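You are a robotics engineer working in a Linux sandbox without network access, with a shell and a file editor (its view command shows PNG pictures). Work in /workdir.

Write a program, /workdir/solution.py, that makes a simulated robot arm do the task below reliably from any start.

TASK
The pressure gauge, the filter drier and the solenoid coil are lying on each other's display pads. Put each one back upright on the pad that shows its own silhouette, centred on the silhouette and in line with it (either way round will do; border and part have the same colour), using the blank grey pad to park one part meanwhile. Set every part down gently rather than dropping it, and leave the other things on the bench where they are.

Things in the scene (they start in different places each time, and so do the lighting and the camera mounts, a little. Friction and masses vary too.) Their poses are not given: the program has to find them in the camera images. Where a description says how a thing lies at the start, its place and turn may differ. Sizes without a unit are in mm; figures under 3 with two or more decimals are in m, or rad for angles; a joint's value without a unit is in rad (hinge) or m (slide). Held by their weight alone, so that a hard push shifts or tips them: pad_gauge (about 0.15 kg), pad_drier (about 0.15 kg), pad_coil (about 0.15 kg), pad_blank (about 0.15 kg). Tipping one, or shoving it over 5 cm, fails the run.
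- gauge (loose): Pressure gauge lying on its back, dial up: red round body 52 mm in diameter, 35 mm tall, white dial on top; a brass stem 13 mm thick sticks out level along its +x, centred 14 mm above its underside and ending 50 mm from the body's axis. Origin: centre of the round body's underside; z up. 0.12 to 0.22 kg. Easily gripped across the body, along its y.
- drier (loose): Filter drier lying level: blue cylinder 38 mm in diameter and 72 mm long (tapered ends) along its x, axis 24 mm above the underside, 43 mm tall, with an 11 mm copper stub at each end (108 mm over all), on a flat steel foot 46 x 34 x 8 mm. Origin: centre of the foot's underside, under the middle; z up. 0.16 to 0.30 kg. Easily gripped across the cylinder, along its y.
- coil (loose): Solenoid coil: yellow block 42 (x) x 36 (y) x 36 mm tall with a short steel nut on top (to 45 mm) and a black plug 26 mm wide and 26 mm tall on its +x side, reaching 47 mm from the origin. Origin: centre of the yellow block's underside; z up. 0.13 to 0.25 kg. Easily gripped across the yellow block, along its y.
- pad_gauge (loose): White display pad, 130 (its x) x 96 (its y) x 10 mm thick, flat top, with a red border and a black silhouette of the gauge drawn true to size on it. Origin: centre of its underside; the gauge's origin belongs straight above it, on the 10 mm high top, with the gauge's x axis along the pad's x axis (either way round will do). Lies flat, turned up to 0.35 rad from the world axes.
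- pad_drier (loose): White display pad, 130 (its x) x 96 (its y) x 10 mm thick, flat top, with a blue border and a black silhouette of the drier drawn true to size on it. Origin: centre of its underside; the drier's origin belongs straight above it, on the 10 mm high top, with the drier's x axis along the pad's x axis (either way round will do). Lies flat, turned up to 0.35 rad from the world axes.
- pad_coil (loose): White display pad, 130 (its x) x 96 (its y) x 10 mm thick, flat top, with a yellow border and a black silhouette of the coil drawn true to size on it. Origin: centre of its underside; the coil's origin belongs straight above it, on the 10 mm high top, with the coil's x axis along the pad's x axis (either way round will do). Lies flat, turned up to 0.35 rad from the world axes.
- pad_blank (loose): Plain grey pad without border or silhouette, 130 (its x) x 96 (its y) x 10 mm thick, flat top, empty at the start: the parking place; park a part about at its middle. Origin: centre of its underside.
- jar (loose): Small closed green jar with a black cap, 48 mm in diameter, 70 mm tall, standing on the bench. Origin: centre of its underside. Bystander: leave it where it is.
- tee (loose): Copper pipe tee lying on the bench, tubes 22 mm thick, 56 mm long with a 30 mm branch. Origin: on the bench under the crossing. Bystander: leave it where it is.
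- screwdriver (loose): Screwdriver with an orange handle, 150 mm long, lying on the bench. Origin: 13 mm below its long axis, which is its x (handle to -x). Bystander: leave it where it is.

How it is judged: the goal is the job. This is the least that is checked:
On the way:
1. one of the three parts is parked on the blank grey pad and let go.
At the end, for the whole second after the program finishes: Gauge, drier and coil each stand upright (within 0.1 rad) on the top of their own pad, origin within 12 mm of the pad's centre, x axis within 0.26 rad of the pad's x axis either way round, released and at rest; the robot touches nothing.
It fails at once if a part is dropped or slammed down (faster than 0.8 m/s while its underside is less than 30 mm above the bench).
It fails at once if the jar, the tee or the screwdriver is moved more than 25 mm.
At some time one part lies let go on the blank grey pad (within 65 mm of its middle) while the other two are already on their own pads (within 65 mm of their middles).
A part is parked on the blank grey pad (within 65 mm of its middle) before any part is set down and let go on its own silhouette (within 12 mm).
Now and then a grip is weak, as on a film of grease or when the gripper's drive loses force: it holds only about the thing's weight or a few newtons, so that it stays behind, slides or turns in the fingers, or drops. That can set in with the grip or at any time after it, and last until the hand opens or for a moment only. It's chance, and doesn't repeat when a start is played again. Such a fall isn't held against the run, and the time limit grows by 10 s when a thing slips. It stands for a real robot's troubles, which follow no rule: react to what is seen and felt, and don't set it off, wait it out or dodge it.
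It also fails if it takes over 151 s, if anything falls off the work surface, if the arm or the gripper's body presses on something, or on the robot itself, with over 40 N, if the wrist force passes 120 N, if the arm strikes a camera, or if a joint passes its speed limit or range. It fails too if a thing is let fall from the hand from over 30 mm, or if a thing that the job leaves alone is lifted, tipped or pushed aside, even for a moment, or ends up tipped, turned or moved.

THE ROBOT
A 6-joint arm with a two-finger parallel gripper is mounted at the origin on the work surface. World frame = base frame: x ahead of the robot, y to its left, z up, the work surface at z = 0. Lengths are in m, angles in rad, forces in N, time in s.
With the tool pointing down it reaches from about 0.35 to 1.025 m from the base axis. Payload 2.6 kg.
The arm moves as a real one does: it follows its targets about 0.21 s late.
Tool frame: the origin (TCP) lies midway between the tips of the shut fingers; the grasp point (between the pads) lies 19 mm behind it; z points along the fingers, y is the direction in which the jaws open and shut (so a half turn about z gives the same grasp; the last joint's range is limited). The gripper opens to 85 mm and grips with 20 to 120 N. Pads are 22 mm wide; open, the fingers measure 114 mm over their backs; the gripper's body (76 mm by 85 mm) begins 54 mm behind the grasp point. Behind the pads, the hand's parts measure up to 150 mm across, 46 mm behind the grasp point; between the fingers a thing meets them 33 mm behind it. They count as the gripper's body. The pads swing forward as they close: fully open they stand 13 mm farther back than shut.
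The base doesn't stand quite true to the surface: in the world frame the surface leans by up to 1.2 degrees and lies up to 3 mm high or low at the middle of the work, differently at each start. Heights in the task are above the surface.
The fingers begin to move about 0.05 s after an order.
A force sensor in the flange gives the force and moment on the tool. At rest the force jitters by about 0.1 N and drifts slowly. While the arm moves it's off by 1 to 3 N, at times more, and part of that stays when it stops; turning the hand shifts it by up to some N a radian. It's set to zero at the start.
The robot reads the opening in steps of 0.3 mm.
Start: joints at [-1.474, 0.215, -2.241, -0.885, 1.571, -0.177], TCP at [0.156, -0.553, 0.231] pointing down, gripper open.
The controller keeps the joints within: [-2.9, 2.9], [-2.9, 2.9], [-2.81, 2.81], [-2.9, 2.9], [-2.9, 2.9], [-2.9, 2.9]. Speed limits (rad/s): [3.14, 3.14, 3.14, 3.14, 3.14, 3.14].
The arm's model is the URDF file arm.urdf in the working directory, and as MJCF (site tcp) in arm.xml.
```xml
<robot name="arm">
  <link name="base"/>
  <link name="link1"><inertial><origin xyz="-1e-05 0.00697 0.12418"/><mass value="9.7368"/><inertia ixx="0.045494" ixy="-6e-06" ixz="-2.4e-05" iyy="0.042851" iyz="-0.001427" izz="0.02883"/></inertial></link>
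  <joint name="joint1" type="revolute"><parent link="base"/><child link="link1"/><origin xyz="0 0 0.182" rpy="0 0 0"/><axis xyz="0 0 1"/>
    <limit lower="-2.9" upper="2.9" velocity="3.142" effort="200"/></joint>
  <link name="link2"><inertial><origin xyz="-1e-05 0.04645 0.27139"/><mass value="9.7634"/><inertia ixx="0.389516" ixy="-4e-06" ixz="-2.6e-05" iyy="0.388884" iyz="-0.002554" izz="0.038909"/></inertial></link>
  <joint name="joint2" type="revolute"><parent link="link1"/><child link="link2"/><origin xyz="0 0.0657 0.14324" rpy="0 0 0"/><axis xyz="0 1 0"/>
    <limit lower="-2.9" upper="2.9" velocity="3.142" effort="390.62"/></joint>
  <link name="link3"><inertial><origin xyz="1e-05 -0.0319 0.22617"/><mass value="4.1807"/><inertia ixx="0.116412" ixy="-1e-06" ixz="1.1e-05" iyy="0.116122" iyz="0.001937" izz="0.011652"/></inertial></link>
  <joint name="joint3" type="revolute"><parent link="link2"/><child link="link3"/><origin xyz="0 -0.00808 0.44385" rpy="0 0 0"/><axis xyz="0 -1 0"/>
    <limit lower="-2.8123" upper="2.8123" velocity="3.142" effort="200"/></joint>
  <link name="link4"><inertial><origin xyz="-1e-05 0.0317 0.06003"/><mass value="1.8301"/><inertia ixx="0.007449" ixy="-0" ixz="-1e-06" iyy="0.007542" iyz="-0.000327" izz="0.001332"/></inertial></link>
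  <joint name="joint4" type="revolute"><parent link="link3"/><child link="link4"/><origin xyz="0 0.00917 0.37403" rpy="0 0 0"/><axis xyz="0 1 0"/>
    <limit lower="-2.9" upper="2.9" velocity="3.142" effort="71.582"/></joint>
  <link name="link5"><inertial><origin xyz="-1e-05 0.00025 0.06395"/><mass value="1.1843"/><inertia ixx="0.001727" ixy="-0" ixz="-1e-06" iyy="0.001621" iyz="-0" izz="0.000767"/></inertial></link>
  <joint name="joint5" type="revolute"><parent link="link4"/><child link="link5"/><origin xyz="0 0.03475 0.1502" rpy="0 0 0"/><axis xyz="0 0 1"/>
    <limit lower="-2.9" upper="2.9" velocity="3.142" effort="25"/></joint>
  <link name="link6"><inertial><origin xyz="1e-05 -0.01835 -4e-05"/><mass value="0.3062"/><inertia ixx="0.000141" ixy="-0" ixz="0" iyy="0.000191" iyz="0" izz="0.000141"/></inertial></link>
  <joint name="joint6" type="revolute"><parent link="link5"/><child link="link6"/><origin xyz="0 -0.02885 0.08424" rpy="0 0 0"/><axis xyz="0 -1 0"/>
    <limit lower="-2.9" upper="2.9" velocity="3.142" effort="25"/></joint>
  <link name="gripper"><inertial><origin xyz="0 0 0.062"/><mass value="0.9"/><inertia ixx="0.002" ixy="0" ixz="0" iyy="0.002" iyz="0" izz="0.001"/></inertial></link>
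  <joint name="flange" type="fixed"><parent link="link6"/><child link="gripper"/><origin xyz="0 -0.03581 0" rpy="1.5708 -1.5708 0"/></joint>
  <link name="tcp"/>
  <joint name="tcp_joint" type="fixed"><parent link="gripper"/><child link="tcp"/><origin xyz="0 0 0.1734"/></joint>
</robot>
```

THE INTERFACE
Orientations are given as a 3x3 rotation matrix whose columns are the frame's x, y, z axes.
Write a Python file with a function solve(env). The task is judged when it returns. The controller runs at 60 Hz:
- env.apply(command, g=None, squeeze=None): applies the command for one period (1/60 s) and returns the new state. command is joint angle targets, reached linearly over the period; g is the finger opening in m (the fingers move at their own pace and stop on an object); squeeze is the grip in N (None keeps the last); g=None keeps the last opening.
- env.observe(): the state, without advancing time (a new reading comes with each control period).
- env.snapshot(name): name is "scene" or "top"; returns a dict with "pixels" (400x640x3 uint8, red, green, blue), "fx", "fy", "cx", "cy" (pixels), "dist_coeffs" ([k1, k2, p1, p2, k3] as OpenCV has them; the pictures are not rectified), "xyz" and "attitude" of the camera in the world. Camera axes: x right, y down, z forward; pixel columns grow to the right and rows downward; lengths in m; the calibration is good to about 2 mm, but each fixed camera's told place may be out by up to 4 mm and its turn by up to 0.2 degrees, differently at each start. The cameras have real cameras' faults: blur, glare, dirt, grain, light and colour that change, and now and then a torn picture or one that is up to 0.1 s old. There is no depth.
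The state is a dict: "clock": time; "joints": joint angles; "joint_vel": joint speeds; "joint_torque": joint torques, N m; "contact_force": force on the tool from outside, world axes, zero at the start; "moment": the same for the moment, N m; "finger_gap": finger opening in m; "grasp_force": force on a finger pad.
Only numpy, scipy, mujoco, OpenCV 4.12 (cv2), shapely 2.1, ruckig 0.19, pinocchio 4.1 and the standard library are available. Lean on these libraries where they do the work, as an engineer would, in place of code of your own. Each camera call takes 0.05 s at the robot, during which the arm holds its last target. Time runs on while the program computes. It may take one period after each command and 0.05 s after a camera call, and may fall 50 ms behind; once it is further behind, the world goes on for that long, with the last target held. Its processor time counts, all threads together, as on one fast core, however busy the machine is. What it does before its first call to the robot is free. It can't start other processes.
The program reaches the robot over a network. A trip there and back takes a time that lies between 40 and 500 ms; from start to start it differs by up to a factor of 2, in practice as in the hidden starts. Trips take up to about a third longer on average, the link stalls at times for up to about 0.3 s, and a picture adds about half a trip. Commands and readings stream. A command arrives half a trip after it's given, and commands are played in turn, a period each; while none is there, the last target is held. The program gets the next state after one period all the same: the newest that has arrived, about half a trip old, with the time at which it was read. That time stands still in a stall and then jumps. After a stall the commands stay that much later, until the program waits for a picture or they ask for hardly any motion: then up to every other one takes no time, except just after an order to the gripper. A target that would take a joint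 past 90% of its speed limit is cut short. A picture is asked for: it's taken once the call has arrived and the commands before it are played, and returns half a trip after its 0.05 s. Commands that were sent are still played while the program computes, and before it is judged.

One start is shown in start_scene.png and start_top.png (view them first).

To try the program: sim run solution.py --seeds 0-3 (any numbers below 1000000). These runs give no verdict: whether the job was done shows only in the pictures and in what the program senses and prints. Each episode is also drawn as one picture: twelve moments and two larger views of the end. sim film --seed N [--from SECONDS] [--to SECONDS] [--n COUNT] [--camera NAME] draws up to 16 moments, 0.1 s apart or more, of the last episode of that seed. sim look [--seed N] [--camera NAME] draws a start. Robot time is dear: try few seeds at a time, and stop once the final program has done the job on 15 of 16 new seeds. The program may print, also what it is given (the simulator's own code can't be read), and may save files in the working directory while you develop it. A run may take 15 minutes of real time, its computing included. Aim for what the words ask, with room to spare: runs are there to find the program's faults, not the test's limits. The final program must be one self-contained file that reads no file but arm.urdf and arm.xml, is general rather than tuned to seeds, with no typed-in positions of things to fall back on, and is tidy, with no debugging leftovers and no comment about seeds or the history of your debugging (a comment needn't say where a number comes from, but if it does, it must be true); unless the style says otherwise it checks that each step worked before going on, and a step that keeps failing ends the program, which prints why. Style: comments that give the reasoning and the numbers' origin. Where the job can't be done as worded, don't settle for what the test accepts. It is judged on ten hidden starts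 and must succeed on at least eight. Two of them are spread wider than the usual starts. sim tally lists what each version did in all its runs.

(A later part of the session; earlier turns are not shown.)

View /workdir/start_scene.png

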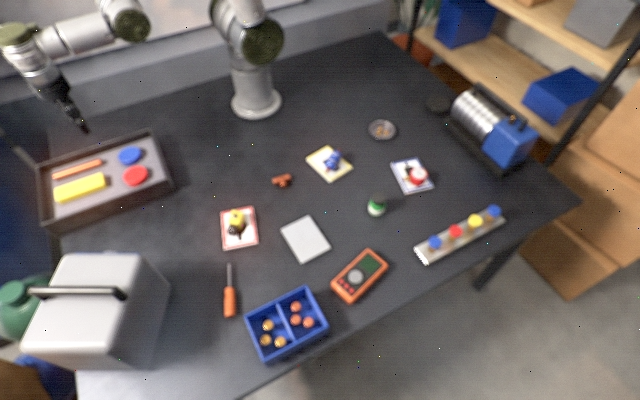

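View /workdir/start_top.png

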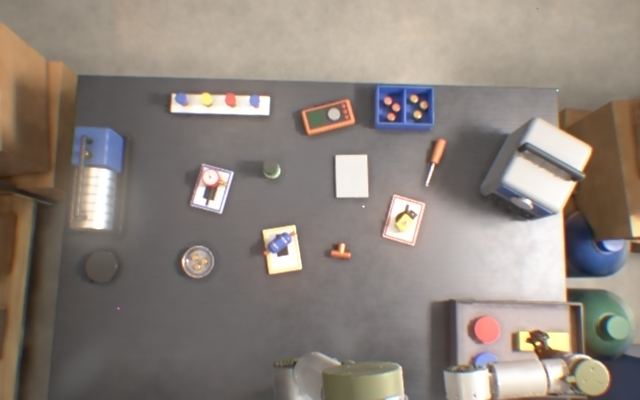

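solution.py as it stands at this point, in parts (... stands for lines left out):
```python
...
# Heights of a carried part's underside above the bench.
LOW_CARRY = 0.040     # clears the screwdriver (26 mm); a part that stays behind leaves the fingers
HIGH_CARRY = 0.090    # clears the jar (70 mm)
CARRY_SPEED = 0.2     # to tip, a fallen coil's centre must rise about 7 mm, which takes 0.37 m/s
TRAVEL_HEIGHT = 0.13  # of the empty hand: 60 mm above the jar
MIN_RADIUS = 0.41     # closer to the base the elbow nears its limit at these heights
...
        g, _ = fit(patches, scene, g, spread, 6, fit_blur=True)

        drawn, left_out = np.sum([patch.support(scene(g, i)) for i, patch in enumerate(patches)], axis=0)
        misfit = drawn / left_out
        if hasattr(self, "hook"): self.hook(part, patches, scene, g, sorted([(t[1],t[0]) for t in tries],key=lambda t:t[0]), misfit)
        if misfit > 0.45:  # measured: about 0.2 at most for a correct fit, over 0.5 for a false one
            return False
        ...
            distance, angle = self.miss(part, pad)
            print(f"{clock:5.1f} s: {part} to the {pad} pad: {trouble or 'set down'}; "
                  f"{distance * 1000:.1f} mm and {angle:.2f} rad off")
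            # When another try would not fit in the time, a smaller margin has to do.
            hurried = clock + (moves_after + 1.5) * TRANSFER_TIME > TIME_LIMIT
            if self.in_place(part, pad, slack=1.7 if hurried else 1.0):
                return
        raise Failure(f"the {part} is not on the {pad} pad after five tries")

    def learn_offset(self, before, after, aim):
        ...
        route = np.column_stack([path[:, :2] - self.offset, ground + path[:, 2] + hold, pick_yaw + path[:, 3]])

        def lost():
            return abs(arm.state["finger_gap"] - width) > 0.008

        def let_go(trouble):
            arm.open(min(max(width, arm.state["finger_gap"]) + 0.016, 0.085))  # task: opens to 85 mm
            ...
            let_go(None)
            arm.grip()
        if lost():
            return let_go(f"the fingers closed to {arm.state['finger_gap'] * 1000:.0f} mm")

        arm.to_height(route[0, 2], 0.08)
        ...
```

```bash
cd /workdir; python - <<'E'
s=open('solution.py').read()
def rep(a,b):
    global s
    assert s.count(a)==1,(s.count(a),a); s=s.replace(a,b)
rep('''            return abs(arm.state["finger_gap"] - width) > 0.008
''','''            # Measured: a good grip reads 1 to 2 mm under the width, and a drier that has rolled
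            # onto its side, which the cameras hardly tell from an upright one, 4.5 mm over.
            return not -0.008 < arm.state["finger_gap"] - width < 0.003
''')
rep('''            return let_go(f"the fingers closed to {arm.state['finger_gap'] * 1000:.0f} mm")''','''            return let_go(f"the fingers closed to {arm.state['finger_gap'] * 1000:.0f} mm, not "
                          f"{width * 1000:.0f}, so it was missed or is not upright")''')
rep('''            # When another try would not fit in the time, a smaller margin has to do.
            hurried = clock + (moves_after + 1.5) * TRANSFER_TIME > TIME_LIMIT
            if self.in_place(part, pad, slack=1.7 if hurried else 1.0):
                return
        raise Failure(f"the {part} is not on the {pad} pad after five tries")''','''            # Only a sound grip and set-down vouch for a part being upright, so a lucky fall does
            # not count. When another try would not fit in the time, a smaller margin has to do.
            hurried = clock + (moves_after + 1.5) * TRANSFER_TIME > TIME_LIMIT
            if not trouble and self.in_place(part, pad, slack=1.7 if hurried else 1.0):
                return
        raise Failure(f"the {part} is not in place on the {pad} pad after five tries "
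                      f"(last: {trouble or 'set down off its mark'})")''')
rep("CARRY_SPEED = 0.2     # to tip, a fallen coil's centre must rise about 7 mm, which takes 0.37 m/s","CARRY_SPEED = 0.2     # slow, so that a part that falls does not skid or tumble far")
open('dev/hooked.py','w').write(s)
import re
s=re.sub(r'.*hasattr\(self, "hook"\).*\n','',s)
rep('''        misfit = drawn / left_out
        if misfit > 0.45:  #''','''        if drawn > 0.45 * left_out:  #''')
open('solution.py','w').write(s)
E
awk 'length>110{print FILENAME": "FNR": "length}' solution.py; cat solution.py | sed -n 1,470p
```

```bash
cd /workdir; sleep 1; sed -n '471,$p' solution.py
```

```text
solution.py: 267: 119
solution.py: 688: 113
solution.py: 983: 111
"""Puts the gauge, the drier and the coil back on their own display pads.

The parts lie in a cycle, so four transfers are needed: the gauge goes to the blank pad, the
other two each go to the pad that has just come free, and the gauge goes home last. After every
transfer the arm swings out of view and the part is measured against its pad; a part that has
slipped or is off its mark is picked up again from wherever it is seen.

Units are m, rad, N and s, except that shapes are written in mm. "Task" marks numbers from the
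task description.
"""
import copy
import itertools

import cv2
import mujoco
import numpy as np
import ruckig
import shapely
from scipy.interpolate import CubicSpline
from scipy.optimize import least_squares, linear_sum_assignment
from scipy.spatial.transform import Rotation

cv2.setNumThreads(1)  # all threads' processor time counts, so more of them gain nothing

PARTS = ("gauge", "drier", "coil")
PAD_HALF = np.array([0.065, 0.048])  # task: 130 x 96 mm
PAD_TOP = 0.010                      # task: 10 mm thick
WORK_X, WORK_Y = (0.22, 0.90), (-0.60, 0.60)  # the stretch of bench that is searched

GRIP_WIDTH = {"gauge": 0.052, "drier": 0.038, "coil": 0.036}  # task
SQUEEZE = 45.0        # 15 times the heaviest part's weight
TOUCH_FORCE = 4.0     # task: the force reading is off by 1 to 3 N while the arm moves
# Heights of a carried part's underside above the bench.
LOW_CARRY = 0.040     # clears the screwdriver (26 mm); a part that stays behind leaves the fingers
HIGH_CARRY = 0.090    # clears the jar (70 mm)
CARRY_SPEED = 0.2     # slow, so that a part that falls does not skid or tumble far
TRAVEL_HEIGHT = 0.13  # of the empty hand: 60 mm above the jar
MIN_RADIUS = 0.41     # closer to the base the elbow nears its limit at these heights
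TIME_LIMIT = 151.0    # task
TRANSFER_TIME = 19.0  # measured: a transfer with its check takes 16 to 20 s


class Failure(Exception):
    """A step could not be done; the message says why."""


def turn(yaw):
    c, s = np.cos(yaw), np.sin(yaw)
    return np.array([[c, -s], [s, c]])


def smoothstep(s):
    s = np.clip(s, 0, 1)
    return s * s * (3 - 2 * s)


def wrap(angle, period=2 * np.pi):
    return (angle + period / 2) % period - period / 2


# ------------------------------------------------------------------------------------------
# What the things look like
# ------------------------------------------------------------------------------------------
# Linear red, green, blue relative to the pads' white, measured in the cameras' pictures.
# They are only starting values: every fit adjusts them to the light it finds.
COLOURS = {
    "bench": (0.05, 0.05, 0.05), "white": (1.0, 1.0, 1.0), "grey": (0.57, 0.57, 0.57),
    "edge": (0.22, 0.22, 0.22), "ink": (0.025, 0.025, 0.025),
    "gauge border": (0.65, 0.025, 0.025), "drier border": (0.025, 0.09, 0.47),
    "coil border": (1.0, 0.8, 0.15),
    "red": (0.56, 0.04, 0.04), "red side": (0.32, 0.01, 0.01), "dial": (1.2, 1.2, 1.15),
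    "brass": (0.47, 0.29, 0.06), "blue": (0.07, 0.16, 0.53), "band": (0.45, 0.55, 0.9),
    "copper": (0.42, 0.18, 0.1), "steel": (0.36, 0.36, 0.34),
    "yellow": (1.0, 0.86, 0.18), "yellow side": (0.41, 0.32, 0.02), "black": (0.025, 0.025, 0.025),
}
GLARE = 0.04  # the stray light that lies over everything, on the same scale
PAINT = {name: i for i, name in enumerate(COLOURS)}
GROUND = PAINT["red"]  # the paints before it belong to the bench and the pads
ALBEDO = np.array(list(COLOURS.values()))


def box(x0, x1, half_y, z0, z1):
    return np.array(list(itertools.product((x0, x1), (-half_y, half_y), {z0, z1})), float)


def drum(radius, z0, z1, x=0.0):
    a = np.linspace(0, 2 * np.pi, 20, endpoint=False)
    return np.array([(x + radius * np.cos(t), radius * np.sin(t), z) for z in {z0, z1} for t in a])


def rod(z, *sections):
    """A solid of revolution along x at height z, from (x, radius) sections."""
    a = np.linspace(0, 2 * np.pi, 12, endpoint=False)
    return np.array([(x, r * np.cos(t), z + r * np.sin(t)) for x, r in sections for t in a])


class Shape:
    """Convex solids in mm, each a list of (paint, corners): the solid, then marks on it."""

    def __init__(self, *solids):
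        pieces = [piece for solid in solids for piece in solid]
        self.points = np.vstack([corners for _, corners in pieces]) / 1000
        ends = np.cumsum([len(corners) for _, corners in pieces])
        spans = iter(slice(end - len(corners), end) for end, (_, corners) in zip(ends, pieces))
        self.solids = [[(PAINT[paint], next(spans)) for paint, _ in solid] for solid in solids]
        self.centres = np.array([solid[0][1].mean(0) for solid in solids]) / 1000


def pad_shape(name, silhouette):
    slab = [("edge", box(-65, 65, 48, 0, 10))]
    if not silhouette:
        return Shape(slab + [("grey", box(-65, 65, 48, 10, 10))])
    # The border's inset (2 mm) and width (6 mm) are read off the pictures.
    return Shape(slab + [("white", box(-65, 65, 48, 10, 10)),
                         (name + " border", box(-63, 63, 46, 10, 10)),
                         ("white", box(-57, 57, 40, 10, 10))] + [("ink", s) for s in silhouette])


# Sizes are the task's; the dial, bands, taper, nut and screw are read off the pictures.
PAD_SHAPES = {
    "gauge": pad_shape("gauge", [drum(26, 10, 10), box(0, 50, 6.5, 10, 10)]),
    "drier": pad_shape("drier", [box(-36, 36, 19, 10, 10), box(-54, 54, 5.5, 10, 10)]),
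    "coil": pad_shape("coil", [box(-21, 21, 18, 10, 10), box(0, 47, 13, 10, 10)]),
    "blank": pad_shape("blank", None),
}
PART_SHAPES = {
    "gauge": Shape([("red side", drum(26, 0, 35)), ("red", drum(26, 35, 35)),
                    ("dial", drum(22, 35, 35)), ("black", drum(2, 35, 35)),
                    ("black", np.array([(0, 0, 35), (-10, 13, 35), (0.5, 0.4, 35)]))],
                   [("brass", rod(14, (26, 6.5), (50, 6.5)))]),
    "drier": Shape([("steel", box(-23, 23, 17, 0, 8))],
                   [("blue", rod(24, (-36, 11), (-27, 19), (27, 19), (36, 11))),
                    ("band", box(-18, -13, 12, 40, 40)), ("band", box(13, 18, 12, 40, 40))],
                   [("copper", rod(24, (36, 5.5), (54, 5.5)))],
                   [("copper", rod(24, (-54, 5.5), (-36, 5.5)))]),
    "coil": Shape([("yellow side", box(-21, 21, 18, 0, 36)), ("yellow", box(-21, 21, 18, 36, 36)),
                   ("steel", drum(7, 36, 45))],
                  [("black", box(21, 47, 13, 4, 30)), ("steel", drum(3, 30, 30, x=35))]),
}


# ------------------------------------------------------------------------------------------
# Cameras
# ------------------------------------------------------------------------------------------
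class Camera:
    """Projects bench points (world x, y and height above the leaning bench) into a picture."""

    def __init__(self, shot):
        self.focal = np.array([shot["fx"], shot["fy"]])
        self.centre = np.array([shot["cx"], shot["cy"]])
        self.distortion = np.array(shot["dist_coeffs"], float)
        self.told = np.array(shot["xyz"], float), np.array(shot["attitude"], float)
        self.blur = 1.2  # pixels; a starting value that the fits replace
        self.image = None
        self.correct(np.zeros(6), np.zeros(3))

    def correct(self, error, plane):
        self.xyz = self.told[0] + error[:3]
        self.attitude = Rotation.from_rotvec(error[3:]).as_matrix() @ self.told[1]
        self.plane = plane

    def load(self, frames):
        """The median of the frames removes grain and a torn frame; stuck pixels are patched."""
        image = np.median(frames, axis=0).astype(np.float32) / 255
        ring = np.ones((3, 3), np.uint8)
        ring[1, 1] = 0
        low, high = cv2.erode(image, ring), cv2.dilate(image, ring)
        stuck = (np.maximum(image - high, low - image) > 0.2).any(2)
        image[stuck] = cv2.medianBlur(image, 3)[stuck]
        self.image = image

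    def project(self, points):
        world = np.array(points, float)
        world[..., 2] += bench_height(self.plane, world[..., :2])
        local = (world - self.xyz) @ self.attitude
        x, y = local[..., 0] / local[..., 2], local[..., 1] / local[..., 2]
        # OpenCV's lens model; cv2.projectPoints also works out a Jacobian, too slow here.
        k1, k2, p1, p2, k3 = self.distortion
        r2 = x * x + y * y
        radial = 1 + r2 * (k1 + r2 * (k2 + r2 * k3))
        return np.stack([x * radial + 2 * p1 * x * y + p2 * (r2 + 2 * x * x),
                         y * radial + 2 * p2 * x * y + p1 * (r2 + 2 * y * y)], -1) \
            * self.focal + self.centre

    def sample(self, xy, height):
        """The picture's colours at a 2-D array of bench points."""
        uv = self.project(raised(xy, height)).astype(np.float32)
        return cv2.remap(self.image, uv, None, cv2.INTER_LINEAR, borderMode=cv2.BORDER_REPLICATE)


def bench_height(plane, xy):
    """plane is (height at the middle of the work, slope along x, slope along y)."""
    return plane[0] + plane[1] * (xy[..., 0] - np.mean(WORK_X)) + plane[2] * xy[..., 1]


def raised(xy, height):
    xy = np.asarray(xy, float)
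    return np.concatenate([xy, np.full(xy.shape[:-1] + (1,), height)], -1)


def grid(x_range, y_range, step):
    return np.stack(np.meshgrid(np.arange(*x_range, step), np.arange(*y_range, step),
                                indexing="ij"), -1)


def placed(points, pose):
    """Points of a thing at pose (x, y, yaw[, height of its underside]) as bench points."""
    return np.column_stack([points[:, :2] @ turn(pose[2]).T + pose[:2],
                            points[:, 2] + (pose[3] if len(pose) > 3 else 0.0)])


# ------------------------------------------------------------------------------------------
# Finding poses by drawing the things and comparing the drawing with the pictures
# ------------------------------------------------------------------------------------------
# A pixel covers about 3 mm and the exposure runs from nearly black to washed out, so colour
# thresholds and contours are not enough. The drawing is blurred in linear light and then
# saturates as the sensor does, which keeps edges in place even where white bleeds over them.
FINE = 4  # the drawing's subpixels per pixel


def tone(light):
    """Linear light to picture value: gamma 2 with a soft shoulder at white."""
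    light = np.maximum(light, 1e-4)
    return np.sqrt(light / np.sqrt(np.sqrt(1 + np.square(np.square(light)))))


# Picture values to luma and two chromas. Shadows and glints, which are not drawn, mostly
# change luma, so chroma is given the larger weight.
LUMA_CHROMA = np.float32([[0.30, 0.59, 0.11], [-0.17, -0.33, 0.5], [0.5, -0.42, -0.08]]) \
    * np.float32([[1], [4], [4]])


def smear(image):
    """The cameras pass chroma on at a lower resolution than luma."""
    return cv2.GaussianBlur(image, (5, 5), 1.0)


def robust(squares):
    """Cauchy loss: shadows, glints and clutter are not drawn and must not pull at the fit."""
    return np.log1p(squares)


class Patch:
    """A cut-out of one camera's picture with the colours that explain it."""

    def __init__(self, camera, xy, radius):
        self.camera = camera
        uv = camera.project(drum(radius, 0.0, 0.05) + raised(xy, 0.0))
        self.corner = np.maximum(np.floor(uv.min(0)), 0).astype(int)
        right, bottom = np.ceil(uv.max(0)).astype(int)
        self.image = camera.image[self.corner[1]:bottom, self.corner[0]:right]
        self.rows, self.cols = self.image.shape[:2]
        row, col = np.indices((self.rows * FINE, self.cols * FINE)) // FINE
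        self.bins = ((row * self.cols + col) * len(PAINT)).ravel()
        dark, bright = np.percentile(self.image.mean(2), [3, 97])
        # A misfit of 15% of the contrast is ordinary; beyond it the loss flattens.
        self.scale = float(0.15 * (bright - dark) + 0.01)
        self.seen = self.image @ LUMA_CHROMA.T
        self.seen[..., 0] = cv2.GaussianBlur(self.seen[..., 0], (5, 5), 0.6)  # undoes the sharpening
        # Per channel, the logs of each paint's own factor, of the gain and of the glare's factor.
        self.light = np.zeros((len(PAINT) + 2, 3))
        gain = bright ** 2 * (1.5 if bright > 0.97 else 1.0)
        self.light[-2] = np.log(gain)
        self.light[-1] = np.log(max(dark ** 2 / gain / GLARE, 0.5))

    def colours(self):
        return np.float32(np.exp(self.light[-2]) * (ALBEDO * np.exp(self.light[:-2]) + GLARE * np.exp(self.light[-1])))

    def subpixels(self, points):
        uv = self.camera.project(points) - self.corner
        return np.round(((uv + 0.5) * FINE - 0.5) * 16).astype(np.int32)  # 4 fraction bits

    def cover(self, things):
        """Each paint's share of each pixel, for (shape, pose) pairs drawn in the order given.

        A pose may go on with a shadow: its run in x and y per unit of height, and its depth."""
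        labels = np.zeros((self.rows * FINE, self.cols * FINE), np.uint8)
        lit = 1.0
        for shape, pose in things:
            points = placed(shape.points, pose)
            uv = self.subpixels(points)
            away = np.linalg.norm(placed(shape.centres, pose) - self.camera.xyz, axis=1)
            for i in np.argsort(-away):
                for paint, span in shape.solids[i]:
                    cv2.fillConvexPoly(labels, cv2.convexHull(uv[span]), paint, shift=4)
            if len(pose) > 4:
                uv = self.subpixels(points + shape.points[:, 2:] * np.r_[pose[4:6], -1])
                shadow = np.zeros_like(labels)
                for (_, span), *_ in shape.solids:
                    cv2.fillConvexPoly(shadow, cv2.convexHull(uv[span]), 255, shift=4)
                shadow = cv2.resize(shadow, (self.cols, self.rows), interpolation=cv2.INTER_AREA)
                lit = 1 - pose[6] * cv2.GaussianBlur(shadow / np.float32(255), (0, 0), 2.0)[..., None]
        count = np.bincount(self.bins + labels.ravel(), minlength=self.rows * self.cols * len(PAINT))
        cover = count.reshape(self.rows, self.cols, -1).astype(np.float32) / FINE ** 2
        cover[..., :GROUND] *= lit
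        return cover

    def soften(self, image, blur=None):
        return cv2.GaussianBlur(image, (9, 9), blur or self.camera.blur)

    def radiance(self, things):
        return self.soften(self.cover(things) @ self.colours())

    def error(self, light):
        drawn = tone(light) @ LUMA_CHROMA.T
        drawn[..., 1:] = smear(drawn)[..., 1:]
        return (drawn - self.seen) / self.scale

    def support(self, things):
        """The squared error under the last of the things, when it is drawn and when it is not."""
        own = self.cover(things[-1:])[..., GROUND:].sum(2, keepdims=True)
        return [(own * np.square(self.error(self.radiance(drawn)))).sum() for drawn in (things, things[:-1])]

    def cost(self, things):
        misfit = robust(np.square(self.error(self.radiance(things))) @ np.ones(3, np.float32)).sum()
        return PIXEL_WEIGHT * misfit + self.light.ravel() @ LIGHT_PRIOR @ self.light.ravel()


def light_prior():
    """How far a patch's colours may stray: shading changes brightness more than hue."""
    paint = np.linalg.inv(0.30 ** 2 * np.ones((3, 3)) + 0.12 ** 2 * np.eye(3))
    stiffness = np.kron(np.eye(len(PAINT) + 2), paint)
    stiffness[:3, :3] *= 0.1       # the glossy bench varies far more than the things on it
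    stiffness[3:6, 3:6] *= 10      # white is the reference
    stiffness[-6:-3, -6:-3] = np.linalg.inv(25 * np.ones((3, 3)) + 0.3 ** 2 * np.eye(3))
    stiffness[-3:, -3:] = np.linalg.inv(np.ones((3, 3)) + 0.2 ** 2 * np.eye(3))
    return stiffness


LIGHT_PRIOR = light_prior()
# Steps for the geometry's finite differences, each about a subpixel at the things' edges:
# x, y and yaw of two things, a shift between the views, a height and a shadow.
NUDGE = np.array([0.001, 0.001, 0.03] * 2 + [0.001] * 3 + [0.06] * 3)
PIXEL_WEIGHT = 0.5  # blur makes neighbouring pixels' errors alike, so each counts for less


def fit(patches, scene, start, spread, rounds, fit_blur=False):
    """Gauss-Newton fit of geometry and colours to the patches; returns (geometry, cost).

    scene(geometry, i) lists the things to draw in patch i. spread is the standard deviation
    allowed about start; entries of zero stay fixed. The solver is
    written out because the colours' Jacobian is analytic and the geometry's is not."""
    geometry = np.array(start, float)
    free = np.flatnonzero(spread)
    nudge = NUDGE[free]
    n, m = len(free), LIGHT_PRIOR.shape[0]
    for _ in range(rounds):
        hessian = np.zeros((n + (m + 1) * len(patches),) * 2)
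        gradient = np.zeros(len(hessian))
        hessian[range(n), range(n)] = 1 / np.square(spread)[free]
        gradient[:n] = (geometry - start)[free] / np.square(spread)[free]
        for i, patch in enumerate(patches):
            colours, glare = patch.colours(), np.float32(GLARE * np.exp(patch.light[-2:].sum(0)))
            sharp = patch.cover(scene(geometry, i))
            cover = patch.soften(sharp)
            light = cover @ colours
            # The change of the linear light with each unknown, and the unknowns' numbers.
            changes = [(patch.radiance(scene(geometry + h * np.eye(len(start))[k], i)) - light) / h
                       for k, h in zip(free, nudge.tolist())]
            wider = patch.soften(sharp @ colours, patch.camera.blur + 0.05)
            changes.append((wider - light) / 0.05 * fit_blur)
            used = np.flatnonzero(sharp.any((0, 1)))
            paints = colours - glare
            changes += [cover[..., k, None] * paints[k] for k in used]
            changes += [light, cover.sum(2, keepdims=True) * glare]
            own = n + i * (m + 1)
            unknown = np.r_[np.repeat(np.r_[:n, own], 3),
                            own + 1 + np.arange(m).reshape(-1, 3)[np.r_[used, -2, -1]].ravel()]
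            gather = np.eye(len(hessian))[unknown]
            slope = (tone(light * 1.01) - tone(light)) / (0.01 * np.maximum(light, 1e-4) * patch.scale)
            jac = np.dstack([change * slope for change in changes])
            error = patch.error(light).reshape(-1, 3)
            weight = PIXEL_WEIGHT / (1 + np.square(error).sum(1, keepdims=True))
            mix = np.tile(LUMA_CHROMA, len(changes))
            for rows, j in ((slice(0, 1), jac), (slice(1, 3), smear(jac))):
                j = j.reshape(len(error), -1)
                hessian += gather.T @ ((j * weight).T @ j * (mix[rows].T @ mix[rows])) @ gather
                gradient += ((error[:, rows] * weight).T @ j * mix[rows]).sum(0) @ gather
            block = slice(own + 1, own + 1 + m)
            hessian[block, block] += LIGHT_PRIOR
            gradient[block] += LIGHT_PRIOR @ patch.light.ravel()
            hessian[own, own] += 25  # damps the blur's steps
        step = -np.linalg.solve(hessian, gradient)
        geometry[free] += np.clip(step[:n], -5 * nudge, 5 * nudge)
        for patch, part in zip(patches, step[n:].reshape(len(patches), -1)):
            patch.camera.blur = float(np.clip(patch.camera.blur + part[0], 0.4, 2.2))
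            patch.light = patch.light + np.clip(part[1:], -0.4, 0.4).reshape(-1, 3)
    return geometry, sum(patch.cost(scene(geometry, i)) for i, patch in enumerate(patches))


def scan(patches, background, shape, centre, reach, height):
    """Tries a shape at coarse yaws and every whole-pixel shift within reach (x, y) of centre.

    Returns the best (gain, pose); gain is the misfit that drawing the shape there removes."""
    spots = grid((-reach[0], reach[0] + 1e-4), (-reach[1], reach[1] + 1e-4), 0.002) + centre
    yaws = np.arange(7) * 2 * np.pi / 7  # an odd count, so no two are a half turn apart
    gains = np.zeros((len(yaws),) + spots.shape[:2])
    for patch in patches:
        def misfit(light, image):
            return robust(np.square(tone(light) - image).sum(0) / patch.scale ** 2)

        behind, image = (a.reshape(-1, 3).T.copy() for a in (patch.radiance(background), patch.image))
        before = misfit(behind, image)
        middle = height + 0.025
        shifts = (patch.camera.project(raised(spots, middle))
                  - patch.camera.project(raised(centre, middle)))
        low, high = np.floor(shifts.min((0, 1))).astype(int), np.ceil(shifts.max((0, 1))).astype(int)
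        du, dv = np.meshgrid(np.arange(low[0], high[0] + 1), np.arange(low[1], high[1] + 1))
        for k, yaw in enumerate(yaws):
            cover = patch.soften(patch.cover([(shape, np.r_[centre, yaw, height])]))
            row, col = 2 * np.array(np.nonzero(cover[::2, ::2, 0] < 0.85))  # a quarter will do
            sprite = cover[row, col, 1:] @ patch.colours()[1:]
            at = np.clip((row + dv.reshape(-1, 1)) * patch.cols + col + du.reshape(-1, 1), 0, before.size - 1)
            after = misfit(behind[:, at] * cover[row, col, 0] + sprite.T[:, None], image[:, at])
            gain = np.float32(before[at] - after).sum(1).reshape(du.shape)
            gains[k] += cv2.remap(gain, np.float32(shifts - low), None, cv2.INTER_LINEAR)
    k, i, j = np.unravel_index(gains.argmax(), gains.shape)
    return gains.max(), np.r_[spots[i, j], yaws[k], height]


def outline_scores(camera, spots, yaws, step):
    """How much each spot and yaw looks like a bright pad-sized rectangle on a darker bench."""
    bright = camera.sample(spots, PAD_TOP).mean(2)
    offsets = grid((-19.0, 20.0), (-19.0, 20.0), 1.0) * step
    scores = []
    for yaw in yaws:
        local = offsets @ turn(yaw)
        score = 1.0
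        for axis, sign in itertools.product((0, 1), (1, -1)):
            depth = (PAD_HALF[axis] - sign * local[..., axis]) / 0.006
            edge = depth * np.exp(-depth ** 2 / 2) * (abs(local[..., 1 - axis]) < PAD_HALF[1 - axis] - step)
            edge = np.where(edge > 0, edge / edge[edge > 0].sum(), -edge / edge[edge < 0].sum())
            # A product, so that all four sides have to be there.
            score = score * np.maximum(cv2.filter2D(bright, -1, edge.astype(np.float32)), 0)
        scores.append(score ** 0.25)
    scores = np.array(scores)
    rim = round(PAD_HALF[0] / step)  # nearer the edge the filter sees mirrored things
    scores[:, :rim] = scores[:, -rim:] = scores[:, :, :rim] = scores[:, :, -rim:] = 0
    return scores / scores.max()


class Bench:
    """What is known of the bench: its plane, the pads, the parts and what is in the way."""

    MAP_STEP = 0.005

    def __init__(self, cameras):
        self.cameras = cameras  # the top one, then the oblique one
        self.plane = np.zeros(3)
        self.pads = {}       # name -> (x, y, yaw)
        self.parts = {}      # name -> (x, y, yaw, height of the underside)
        self.sightings = {}  # pad's name -> its centre's pixel in each camera
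        self.jars = []       # (x, y) of what may be the jar
        self.room = None     # at each of the spots, the distance to the nearest clutter
        self.shadow = np.array([0, 0, 0.3])  # as last fitted; see Patch.cover
        self.spots = grid(WORK_X, WORK_Y, self.MAP_STEP)

    def survey(self):
        self.find_pads()
        self.adjust()
        self.find_parts()
        self.adjust()  # again: with the parts drawn on them the pads are located better
        self.find_clutter()

    def find_pads(self):
        yaws = np.linspace(-0.5, 0.5, 11)  # task: up to 0.35 rad, and some starts spread wider
        scores = [outline_scores(camera, self.spots, yaws, self.MAP_STEP) for camera in self.cameras]
        # Until they are adjusted the two views disagree by up to 15 mm, hence the dilation.
        both = sum(cv2.dilate(score.max(0), np.ones((5, 5))) for score in scores)
        rough = []
```

```text
        for _ in PAD_SHAPES:
            if both.max() < 0.5:  # of 2; pads have scored 1 or more
                raise Failure("fewer than four pads are to be seen")
            away = np.linalg.norm(self.spots - self.spots.reshape(-1, 2)[both.argmax()], axis=-1)
            both[away < 0.09] = 0  # pads are 96 mm wide and do not overlap
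            peaks = [np.unravel_index((score * (away < 0.025)).argmax(), score.shape) for score in scores]
            rough.append([np.r_[self.spots[i, j], yaws[k]] for k, i, j in peaks])
        for name, starts in self.name_pads(rough).items():
            poses = [fit([Patch(camera, start[:2], 0.085)], lambda g, _: [(PAD_SHAPES[name], g)],
                         start, np.array([0.01, 0.01, 0.2]), 8, fit_blur=name == "blank")[0]
                     for camera, start in zip(self.cameras, starts)]
            self.pads[name] = np.mean(poses, axis=0)
            self.sight(name, poses)

    def name_pads(self, rough):
        """The blank pad has the plainest face; the others go by the hue of their borders."""
        local = grid((-0.064, 0.065), (-0.046, 0.047), 0.002)
        inset = (PAD_HALF - abs(local)).min(-1)
        hues, pattern = np.zeros((4, 3)), np.zeros(4)
        for (i, camera), k in itertools.product(enumerate(self.cameras), range(4)):
            pose = rough[k][i]
            colour = np.log(camera.sample(local @ turn(pose[2]).T + pose[:2], PAD_TOP) + 0.02)
            hues[k] += (colour - colour.mean(2, keepdims=True))[inset < 0.011].mean(0)
            pattern[k] += colour[inset > 0.012].std(0).sum()
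        blank, *printed = np.argsort(pattern)
        wanted = np.log([COLOURS[part + " border"] for part in PARTS])
        wanted -= wanted.mean(1, keepdims=True)
        rows, columns = linear_sum_assignment(hues[printed] @ wanted.T, maximize=True)
        return {"blank": rough[blank]} | {PARTS[c]: rough[printed[r]] for r, c in zip(rows, columns)}

    def sight(self, pad, poses):
        self.sightings[pad] = [camera.project(raised(pose[:2], PAD_TOP))
                               for camera, pose in zip(self.cameras, poses)]

    def adjust(self):
        """Finds the camera errors and bench plane under which both views agree on the pads."""
        pixels = np.array([self.sightings[name] for name in self.pads])
        old = np.array([pose[:2] for pose in self.pads.values()])
        # About half of the task's bounds: 4 mm and 0.2 degrees; 3 mm and 1.2 degrees.
        spread = np.r_[np.tile([0.002] * 3 + [0.0015] * 3, 2), 0.0018, 0.01, 0.01]

        def residuals(x):
            for i, camera in enumerate(self.cameras):
                camera.correct(x[6 * i:6 * i + 6], x[12:15])
            centres = raised(x[15:].reshape(-1, 2), PAD_TOP)
            errors = [(camera.project(centres) - pixels[:, i]).ravel() / 0.25  # trusted to 1/4 pixel
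                      for i, camera in enumerate(self.cameras)]
            return np.concatenate(errors + [x[:15] / spread])

        x = least_squares(residuals, np.r_[np.zeros(15), old.ravel()]).x
        residuals(x)  # leaves the cameras set to the solution
        self.plane = x[12:15]
        moves = dict(zip(self.pads, x[15:].reshape(-1, 2) - old))
        for pose in self.parts.values():
            pose[:2] += moves[self.nearest_pad(pose)]
        for name, pose in self.pads.items():
            pose[:2] += moves[name]

    def nearest_pad(self, xy):
        return min(self.pads, key=lambda name: np.linalg.norm(self.pads[name][:2] - xy[:2]))

    def beyond_pads(self, xy):
        """How far a point (or array of them) lies outside the nearest pad; negative on a pad."""
        return np.min([(abs((xy - pose[:2]) @ turn(pose[2])) - PAD_HALF).max(-1)
                       for pose in self.pads.values()], axis=0)

    def things(self, around, without=()):
        """The (shape, pose) pairs that can show in a patch about a point, pads first."""
        everything = [(PAD_SHAPES[name], pose) for name, pose in self.pads.items()]
        everything += [(PART_SHAPES[name], pose) for name, pose in self.parts.items()]
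        return [(shape, pose) for shape, pose in everything
                if shape not in without and np.linalg.norm(pose[:2] - around[:2]) < 0.3]

    def lit_patches(self, xy, radius, background):
        """Patches whose gain and glare are fitted to the things already known."""
        patches = [Patch(camera, xy, radius) for camera in self.cameras]
        fit(patches, lambda g, i: background, np.zeros(0), np.zeros(0), 5)
        for patch in patches:
            # Ink hidden by a part that is not drawn yet takes on that part's colour.
            patch.light[PAINT["ink"]] = 0
        return patches

    def find_parts(self):
        """Each part lies on another's pad, which leaves two arrangements to choose from."""
        patches, found = {}, {}
        for pad in PARTS:
            centre = self.pads[pad][:2]
            background = self.things(centre)
            patches[pad] = self.lit_patches(centre, 0.095, background)
            for part in set(PARTS) - {pad}:
                found[part, pad] = scan(patches[pad], background, PART_SHAPES[part],
                                        centre, (0.048, 0.036), PAD_TOP)
        pairs = max((list(zip(PARTS, PARTS[k:] + PARTS[:k])) for k in (1, 2)),
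                    key=lambda pairs: sum(found[pair][0] for pair in pairs))
        for part, pad in pairs:
            if not self.refine(part, patches[pad], found[part, pad][1]):
                raise Failure(f"the {part} is not to be recognised on the {pad}'s pad")

    def locate(self, part, around, reach, likely_yaw):
        """Looks for a part within reach of a point; returns whether it is there."""
        shape = PART_SHAPES[part]
        background = self.things(around, without=[shape])
        height = PAD_TOP * (self.beyond_pads(around) < 0)
        patches = self.lit_patches(around, reach + 0.07, background)
        _, rough = scan(patches, background, shape, around, (reach, reach), height)
        if reach > 0.02:  # the fine fit wants a small patch with the part in its middle
            patches = self.lit_patches(rough[:2], 0.09, background + [(shape, rough)])
        return self.refine(part, patches, rough, likely_yaw)

    def refine(self, part, patches, rough, likely_yaw=None):
        """Settles the body, tries it at all yaws, then polishes it together with its pad.

        Stores the poses and returns True if the drawing explains the pictures."""
        pad = self.nearest_pad(rough)
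        shape = PART_SHAPES[part]
        others = self.things(rough, without=[shape, PAD_SHAPES[pad]])

        def scene(g, i):
            # g: the part's pose, the pad's pose, what the second view is still off by, and the
            # part's height and shadow.
            shift = np.r_[g[6:8] * i, 0]
            return [(PAD_SHAPES[pad], g[3:6] + shift)] + others + [(shape, np.r_[g[:3] + shift, g[8:]])]

        # Well inside a pad the height is known; elsewhere the two views have to measure it.
        if self.beyond_pads(rough[:2]) < -0.012:
            height, spread = PAD_TOP, np.array([0.02, 0.02, 0.5, 0.005, 0.005, 0.05, 0.002, 0.002, 0])
        else:
            height, spread = rough[3], np.array([0.02, 0.02, 0.5, 0.001, 0.001, 0.02, 0, 0, 0.005])
        spread = np.r_[spread, 0.3, 0.3, 0.1]
        g, _ = fit(patches, scene, np.r_[rough[:3], self.pads[pad], 0, 0, height, self.shadow], spread, 5)

        # The stem and the plug are small, so colours fitted at a wrong yaw are forgotten first.
        for patch in patches:
            patch.light[[PAINT["brass"], PAINT["black"], PAINT["copper"]]] = 0
        period = np.pi if part == "drier" else 2 * np.pi
        turned = [g + np.eye(len(g))[2] * yaw for yaw in np.linspace(0, period, 28, endpoint=False)]
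        costs = np.array([sum(p.cost(scene(t, i)) for i, p in enumerate(patches)) for t in turned])
        dips = [k for k in np.argsort(costs) if costs[k] <= min(costs[k - 1], costs[(k + 1) % len(costs)])]
        tries = []
        for k in dips[:3]:
            trial = [copy.copy(patch) for patch in patches]
            tries.append(fit(trial, scene, turned[k], spread * (np.arange(len(g)) < 3), 4) + (trial,))

        def surprise(g):
            # A dark plug or a thin stem can be mistaken for ink or shadow, so it takes clear
            # evidence to believe that a part is not turned the way the hand left it.
            return 60 * (likely_yaw is not None and abs(wrap(g[2] - likely_yaw, period)) > 0.5)

        g, _, patches = min(tries, key=lambda t: t[1] + surprise(t[0]))
        g, _ = fit(patches, scene, g, spread, 6, fit_blur=True)

        drawn, left_out = np.sum([patch.support(scene(g, i)) for i, patch in enumerate(patches)], axis=0)
        if drawn > 0.45 * left_out:  # measured: about 0.2 at most for a correct fit, over 0.5 for a false one
            return False
        self.parts[part], self.pads[pad] = np.r_[g[:3], np.clip(g[8], 0, PAD_TOP)], g[3:6]
        self.shadow = np.clip(g[9:], (-1.5, -1.5, 0.15), (1.5, 1.5, 0.6))
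        self.sight(pad, [g[3:5], g[3:5] + g[6:8]])
        return True

    def find_clutter(self):
        """Maps everything off the pads that is brighter than the bench, and finds the jar."""
        off_pads = self.beyond_pads(self.spots) > 0.012
        clutter = np.zeros(off_pads.shape, bool)
        for camera in self.cameras:
            view = cv2.GaussianBlur(camera.sample(self.spots, PAD_TOP), (3, 3), 0.8)
            brighter = (view - cv2.medianBlur(np.uint8(view * 255), 31) / 255).max(2)
            clutter |= off_pads & (brighter > 0.35 * np.percentile(brighter[~off_pads], 75))
        self.room = cv2.distanceTransform(np.uint8(~clutter), cv2.DIST_L2, 3) * self.MAP_STEP

        # From above the jar's cap is as dark as the bench, but the oblique camera sees its green
        # side: about 45 mm up and, as measured, 15 mm nearer than its axis. The meter's display
        # is green too, so both of the greenest spots are treated as a jar.
        oblique = self.cameras[1]
        view = cv2.GaussianBlur(oblique.sample(self.spots, 0.045), (0, 0), 1.5)
        green = view[..., 1] - view[..., ::2].max(2)
        for _ in range(2):
            spot = self.spots.reshape(-1, 2)[green.argmax()]
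            green[np.linalg.norm(self.spots - spot, axis=-1) < 0.06] = -1
            away = spot - oblique.xyz[:2]
            self.jars.append(spot + 0.015 * away / np.linalg.norm(away))

    def room_at(self, xy):
        """The distance from each of some points to the nearest clutter."""
        index = np.rint((xy - self.spots[0, 0]) / self.MAP_STEP).astype(int)
        return self.room[tuple(np.clip(index, 0, np.array(self.room.shape) - 1).T)]

    def tall_things(self, but):
        """The outline of all that a low carry cannot pass over: the jar and the other parts."""
        jar_radius = 0.024 + 0.010  # task: 48 mm across; the rest allows for error in its place
        return shapely.union_all(
            [shapely.Point(xy).buffer(jar_radius, quad_segs=4) for xy in self.jars]
            + [outline(PART_SHAPES[name].points, pose) for name, pose in self.parts.items() if name != but])

    def cramped(self, part):
        """Whether something stands close to where the open fingers go down beside a part."""
        pose, fingers = self.parts[part], finger_corners(GRIP_WIDTH[part])
        return (outline(fingers, pose).distance(self.tall_things(but=part)) < 0.02
                or self.room_at(placed(fingers, pose)[:, :2]).min() < 0.015)

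    def plan_carry(self, part, goal, swing):
        """The part's way to goal (x, y), as rows of x, y, height of its underside and turn.

        A part that slips out should fall only a little way and onto bare bench, so it is
        carried low and around things, and lifted over them only where there is no way round."""
        start = self.parts[part]
        tall = self.tall_things(but=part)
        load = outline(np.vstack([finger_corners(GRIP_WIDTH[part]), PART_SHAPES[part].points]), np.zeros(3))
        load = np.array(load.simplify(0.002).exterior.coords)

        s = np.linspace(0, 1, 49)
        chord = goal - start[:2]
        side = turn(np.pi / 2) @ chord / max(np.linalg.norm(chord), 0.2)  # short ways bend less
        turns = swing * smoothstep(s)
        loads = np.array([load @ turn(start[2] + angle).T for angle in turns])
        bends = np.sin(np.pi * np.outer(s, (1, 2, 3)))
        closest = min(MIN_RADIUS, np.linalg.norm(start[:2]), np.linalg.norm(goal)) - 0.001
        options = []
        for bend in itertools.product(np.linspace(-0.2, 0.2, 15), np.linspace(-0.07, 0.07, 5), (-0.03, 0, 0.03)):
            xy = start[:2] + np.outer(s, chord) + np.outer(bends @ bend, side)
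            if np.linalg.norm(xy, axis=1).min() < closest:
                continue
            along = np.r_[0, np.cumsum(np.linalg.norm(np.diff(xy, axis=0), axis=1))]
            gap = shapely.distance(shapely.polygons(loads + xy[:, None]), tall)
            # Where a part starts or ends close to something, it only must not come any closer.
            blocked = gap < np.clip(min(gap[0], gap[-1]) - 0.002, 0.005, 0.013)
            to_blocked = abs(along[:, None] - along[blocked]).min(1, initial=1.0)
            lift = smoothstep((0.1 - to_blocked) / 0.08)
            # A metre close to things counts as ten more, and a metre up high as fifteen more.
            risk = (10 * np.clip(1 - self.room_at(xy) / 0.06, 0, 1)
                    + 10 * np.clip(1 - gap / 0.03, 0, 1) + 15 * lift)
            options.append((np.diff(along) @ (1 + risk[1:]),
                            np.column_stack([xy, LOW_CARRY + (HIGH_CARRY - LOW_CARRY) * lift, turns])))
        if not options:
            raise Failure(f"there is no way for the {part} within the arm's reach")
        return min(options, key=lambda option: option[0])[1]


def outline(points, pose):
    return shapely.MultiPoint(placed(points, pose)[:, :2]).convex_hull


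def finger_corners(opening):
    """The fingers from above. Task: 22 mm wide, 29 mm more than the opening over their backs."""
    return box(-0.011, 0.011, (opening + 0.029) / 2, 0, 0)


# ------------------------------------------------------------------------------------------
# The arm
# ------------------------------------------------------------------------------------------
class Arm:
    """Moves the tool, always pointing down. A pose is (x, y, z, yaw of the tool's x axis)."""

    PERIOD = 1 / 60
    ELBOW_LIMIT = -2.80  # task: -2.81

    def __init__(self, env):
        self.model = mujoco.MjModel.from_xml_path("arm.xml")
        self.data = mujoco.MjData(self.model)
        self.env = env
        self.state = env.observe()
        self.joints = np.array(self.state["joints"])
        position, attitude = self.forward(self.joints)
        self.pose = np.r_[position, np.arctan2(attitude[1, 0], attitude[0, 0])]  # as commanded
        self.opening = None
< truncated lines 265-274 >
...0], [s, -c, 0], [0, 0, -1]])
        joints, jacobian = self.joints.copy(), np.zeros((6, 6))
        for _ in range(3):
            position, attitude = self.forward(joints)
            mujoco.mj_comPos(self.model, self.data)
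            mujoco.mj_jacSite(self.model, self.data, jacobian[:3], jacobian[3:], self.model.site("tcp").id)
            error = np.r_[pose[:3] - position, cv2.Rodrigues(wanted @ attitude.T)[0].ravel()]
            joints += np.linalg.solve(jacobian, error)
        # Close to the base the elbow runs out of range; the wrist then keeps the tool upright.
        joints[2:4] += max(self.ELBOW_LIMIT - joints[2], 0)
        return joints

    @property
    def position(self):
        return self.forward(self.state["joints"])[0]

    @property
    def upward_force(self):
        return self.state["contact_force"][2]

    def command(self, pose):
        self.pose = np.array(pose, float)
        self.joints = self.inverse(self.pose)
        self.state = self.env.apply(self.joints, self.opening, SQUEEZE)

    def hold(self, seconds, until=lambda: False):
        """Stands still for the time, or until the condition holds; returns the condition."""
        for _ in range(round(seconds / self.PERIOD)):
            if until():
                return True
            self.command(self.pose)
        return until()

    def settle(self, within):
        """Waits out the lag and the joints' friction, which leaves 2 mm for most of a second."""
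        target = self.forward(self.joints)[0]
        self.hold(1.5, lambda: np.linalg.norm(self.position - target) < within)

    def follow(self, poses, speed, stop=lambda: False):
        """Runs along a dense list of poses from rest to rest; returns False if stopped early."""
        poses = np.asarray(poses)
        # Counting a radian of yaw as 0.25 m holds the turning to 2.2 rad/s at the top speed.
        along = np.r_[0, np.cumsum(np.linalg.norm(np.diff(poses, axis=0) * [1, 1, 1, 0.25], axis=1) + 1e-9)]
        curve = CubicSpline(along, poses)
        limits, timing = ruckig.InputParameter(1), ruckig.Trajectory(1)
        limits.target_position, limits.max_velocity = [along[-1]], [speed]
        limits.max_acceleration, limits.max_jerk = [max(3 * speed, 0.3)], [max(18 * speed, 2.0)]
        ruckig.Ruckig(1).calculate(limits, timing)
        for t in np.arange(self.PERIOD, timing.duration + self.PERIOD, self.PERIOD):
            if stop():
                return False
            self.command(curve(timing.at_time(min(t, timing.duration))[0][0]))
        return True

    def to_height(self, z, speed, stop=lambda: False):
        return self.follow([self.pose, np.r_[self.pose[:2], z, self.pose[3]]], speed, stop)

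    def swing(self, pose):
        """Travels on an arc about the base, which keeps clear of the base and the elbow's limit."""
        polar = [np.r_[np.hypot(*p[:2]), np.arctan2(p[1], p[0]), p[2:]] for p in (self.pose, pose)]
        radius, azimuth, z, yaw = np.linspace(*polar, 20).T
        self.follow(np.column_stack([radius * np.cos(azimuth), radius * np.sin(azimuth), z, yaw]), 0.55)

    def feel_down(self, expected, stop):
        """Lowers the tool until it meets something near the height expected; returns whether it did.

        The arm is stiff (measured: 14 N/mm) and the force is read about 0.3 s after the command
        that causes it. So the target may lead the measured height by only a little, which
        bounds the push even if the link stalls: least where the contact is expected, and a bit
        more above, where only a part that has slid down in the fingers can touch."""
        readings = [self.upward_force]
        for _ in range(round(15 / self.PERIOD)):
            z, rest = self.position[2], np.median(readings)
            if stop() or z < expected - 0.025:
                break
            if self.upward_force - rest > TOUCH_FORCE:
                self.halt()
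                self.hold(0.35)
                if self.upward_force - rest > TOUCH_FORCE / 2:  # a jolt would have passed by now
                    return True
                continue
            readings.append(self.upward_force)
            speed, lead = (0.012, 0.0036) if z > expected + 0.007 else (0.005, 0.0017)
            target = min(self.pose[2], max(self.pose[2] - speed * self.PERIOD, z - lead))
            self.command(np.r_[self.pose[:2], target, self.pose[3]])
        return False

    def halt(self):
        """Ends a descent at the height reached, taking back what the target had run ahead."""
        self.command(np.r_[self.pose[:2], self.position[2], self.pose[3]])

    def grip(self):
        """Closes the fingers and waits until they have stopped."""
        self.opening = 0.0
        self.hold(1.5, lambda: self.state["grasp_force"] > SQUEEZE / 2 or self.state["finger_gap"] < 0.01)
        self.hold(0.25)

    def open(self, gap):
        self.opening = gap
        if not self.hold(2.0, lambda: self.state["finger_gap"] > gap - 0.003):
            raise Failure("the fingers do not open")


# ------------------------------------------------------------------------------------------
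# The job
# ------------------------------------------------------------------------------------------
def tool_yaws(start, goal):
    """Tool yaws for pick and place: the least turn that keeps the last joint in range."""
    def last_joint(pose, yaw):
        # It is the first joint less the yaw; in arm.xml the tool is 73 mm beside the arm's plane.
        return np.arctan2(pose[1], pose[0]) - 0.073 / np.hypot(*pose[:2]) - yaw

    halves = np.pi * np.arange(-1, 2)
    pairs = [(a, b) for a in wrap(start[2], np.pi) + halves for b in wrap(goal[2], np.pi) + halves
             if max(abs(last_joint(start, a)), abs(last_joint(goal, b))) < 2.5]  # task: 2.9
    return min(pairs, key=lambda pair: abs(pair[0] - pair[1]) + 0.1 * abs(pair[0]))


class Job:
    def __init__(self, env):
        self.env = env
        self.arm = Arm(env)
        self.cameras = {}
        self.bench = None
        # What the cameras' x and y exceed the arm's by, and its covariance (a Kalman filter).
        self.offset, self.offset_cov = np.zeros(2), 0.0035 ** 2 * np.eye(2)

    def run(self):
        self.survey()
        # The gauge is the one to park: its stem is the hardest thing to see, and shows best on
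        # the blank pad, just before its yaw matters.
        lies_on = {part: self.bench.nearest_pad(pose) for part, pose in self.bench.parts.items()}
        second = lies_on["gauge"]
        third = lies_on[second]
        moves = (("gauge", "blank"), (second, second), (third, third), ("gauge", "gauge"))
        for done, (part, pad) in enumerate(moves, 1):
            self.bring(part, pad, moves_after=len(moves) - done)
        # The last pictures show all three, so a part that was knocked later is caught too. The
        # slack keeps mere noise in the fit from undoing a placing that has passed its check.
        for part in (second, third):
            self.find(part, self.bench.parts[part])
            if not self.in_place(part, part, slack=1.7):
                self.bring(part, part, moves_after=0)
        print("Done: each part is on its own pad.")

    def take_pictures(self):
        shots = [{name: self.env.snapshot(name) for name in ("top", "scene")} for _ in range(3)]
        for name, shot in shots[0].items():
            self.cameras.setdefault(name, Camera(shot)).load([each[name]["pixels"] for each in shots])

    def survey(self):
        for attempts_left in (2, 1, 0):
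            self.take_pictures()
            self.bench = Bench(list(self.cameras.values()))
            try:
                return self.bench.survey()
            except Failure:
                if not attempts_left:
                    raise

    def look(self):
        """Lifts the open hand clear and swings it out of both cameras' way to the nearer side."""
        self.arm.to_height(TRAVEL_HEIGHT, 0.25)
        azimuth = np.copysign(1.15, self.arm.pose[1])
        self.arm.swing(np.r_[0.47 * np.cos(azimuth), 0.47 * np.sin(azimuth), 0.18, azimuth / 2])
        self.take_pictures()

    def find(self, part, expected, lost_on=None):
        """Measures a part expected at (x, y, yaw), or lost on a path that leads there."""
        searches = [(expected[:2], 0.07)]
        if lost_on is None:
            searches.insert(0, (expected[:2], 0.02))
        else:
            # The fingers take a moment to close on nothing, so it may lie further back.
            for xy in lost_on[np.linalg.norm(lost_on - expected[:2], axis=1).argmin()::-1]:
                if np.linalg.norm(xy - searches[-1][0]) > 0.08:
                    searches.append((xy, 0.07))
        for _ in range(2):
            if any(self.bench.locate(part, xy, reach, expected[2]) for xy, reach in searches):
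                return
            self.take_pictures()
        raise Failure(f"the {part} is not to be seen upright near {np.round(expected[:2], 3)}")

    def miss(self, part, pad):
        miss = self.bench.parts[part][:3] - self.bench.pads[pad]
        return np.linalg.norm(miss[:2]), abs(wrap(miss[2], np.pi))

    def in_place(self, part, pad, slack=1.0):
        distance, angle = self.miss(part, pad)
        if pad == "blank":
            return distance < 0.02  # about at its middle, and wholly on it
        return distance < 0.006 * slack and angle < 0.13 * slack  # half of the task's limits

    def bring(self, part, pad, moves_after):
        """Transfers a part until the cameras see it in place."""
        for _ in range(5):
            before, goal = self.bench.parts[part], self.bench.pads[pad]
            pick_yaw, place_yaw = tool_yaws(before, goal)
            path = self.bench.plan_carry(part, goal[:2], place_yaw - pick_yaw)
            trouble = self.transfer(part, path, pick_yaw)
            expected = np.r_[self.arm.position[:2] + self.offset, before[2] + self.arm.pose[3] - pick_yaw]
            self.look()
            self.find(part, expected, lost_on=path[:, :2] if trouble else None)
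            if not trouble:
                self.learn_offset(before, self.bench.parts[part], expected[:2])
            clock = self.arm.state["clock"]
            distance, angle = self.miss(part, pad)
            print(f"{clock:5.1f} s: {part} to the {pad} pad: {trouble or 'set down'}; "
                  f"{distance * 1000:.1f} mm and {angle:.2f} rad off")
            # Only a sound grip and set-down vouch for a part being upright, so a lucky fall does
            # not count. When another try would not fit in the time, a smaller margin has to do.
            hurried = clock + (moves_after + 1.5) * TRANSFER_TIME > TIME_LIMIT
            if not trouble and self.in_place(part, pad, slack=1.7 if hurried else 1.0):
                return
        raise Failure(f"the {part} is not in place on the {pad} pad after five tries "
                      f"(last: {trouble or 'set down off its mark'})")

    def learn_offset(self, before, after, aim):
        """Updates the camera offset from where a part was seen to end up.

        The fingers centre a part across the grip, so there the offset shows in full; along the
        grip the offset at the pick is carried over and cancels unless the hand has turned."""
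        swing = wrap(after[2] - before[2], np.pi)
        along = turn(before[2])[:, 0]
        h = np.eye(2) - np.outer(turn(swing) @ along, along)
        miss = after[:2] - aim
        if np.linalg.norm(miss) < 0.012:  # more than that is a slip, not calibration
            cov = self.offset_cov + 0.001 ** 2 * np.eye(2)  # it varies a little over the bench
            gain = cov @ h.T @ np.linalg.inv(h @ cov @ h.T + 0.0015 ** 2 * np.eye(2))
            self.offset = self.offset + gain @ miss
            self.offset_cov = (np.eye(2) - gain @ h) @ cov

    def transfer(self, part, path, pick_yaw):
        """One pick and place, which ends with the hand open. Returns what went wrong, or None."""
        arm, width, underside = self.arm, GRIP_WIDTH[part], self.bench.parts[part][3]
        ground = bench_height(self.bench.plane, path[:, :2])
        # Low on the part, for a long grip; but clear of a pad that may lie beside a fallen part.
        tool_height = max(underside + 0.007, PAD_TOP + 0.005)
        hold = tool_height - underside
        route = np.column_stack([path[:, :2] - self.offset, ground + path[:, 2] + hold, pick_yaw + path[:, 3]])

        def lost():
            # Measured: a good grip reads 1 to 2 mm under the width, and a drier that has rolled
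            # onto its side, which the cameras hardly tell from an upright one, 4.5 mm over.
            return not -0.008 < arm.state["finger_gap"] - width < 0.003

        def let_go(trouble):
            arm.open(min(max(width, arm.state["finger_gap"]) + 0.016, 0.085))  # task: opens to 85 mm
            return trouble

        # 13 mm a side is well above the cameras' error. In a tight spot the fingers get less, and
        # there or off the pads they go down slowly enough to stop if they meet something.
        cramped = self.bench.cramped(part)
        arm.opening = width + (0.018 if cramped else 0.026)
        arm.swing(np.r_[route[0, :2], TRAVEL_HEIGHT, pick_yaw])
        arm.to_height(ground[0] + underside + 0.055, 0.2)  # just above the tallest part's 45 mm
        arm.settle(0.002)
        rest = arm.upward_force
        if not arm.to_height(ground[0] + tool_height, 0.012 if cramped or underside < PAD_TOP else 0.04,
                             stop=lambda: arm.upward_force - rest > 2 * TOUCH_FORCE):
            arm.halt()
            return "the fingers met something"
        arm.settle(0.001)
        arm.grip()
        if not lost() and arm.state["grasp_force"] < 0.7 * SQUEEZE:
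            print(f"The grip on the {part} is weak; gripping again.")
            let_go(None)
            arm.grip()
        if lost():
            return let_go(f"the fingers closed to {arm.state['finger_gap'] * 1000:.0f} mm, not "
                          f"{width * 1000:.0f}, so it was missed or is not upright")

        arm.to_height(route[0, 2], 0.08)
        arm.settle(0.002)
        if arm.hold(0.2, until=lost):
            return let_go("it stayed behind")
        if not arm.follow(route, CARRY_SPEED, stop=lost):
            return let_go("it fell on the way")

        arm.to_height(ground[-1] + LOW_CARRY + hold, 0.05)
        arm.settle(0.001)
        expected = ground[-1] + PAD_TOP + hold
        touched = arm.feel_down(expected, stop=lost)
        if lost():
            return let_go("it fell on arrival")
        if not touched:
            raise Failure(f"no surface was felt under the {part}")
        # Measured: the bench plane foretells the contact to about 5 mm.
        return let_go("it shifted in the fingers" if abs(arm.pose[2] - expected) > 0.007 else None)


def solve(env):
    try:
        Job(env).run()
    except Failure as failure:
        print(f"Stopped: {failure}.")
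```

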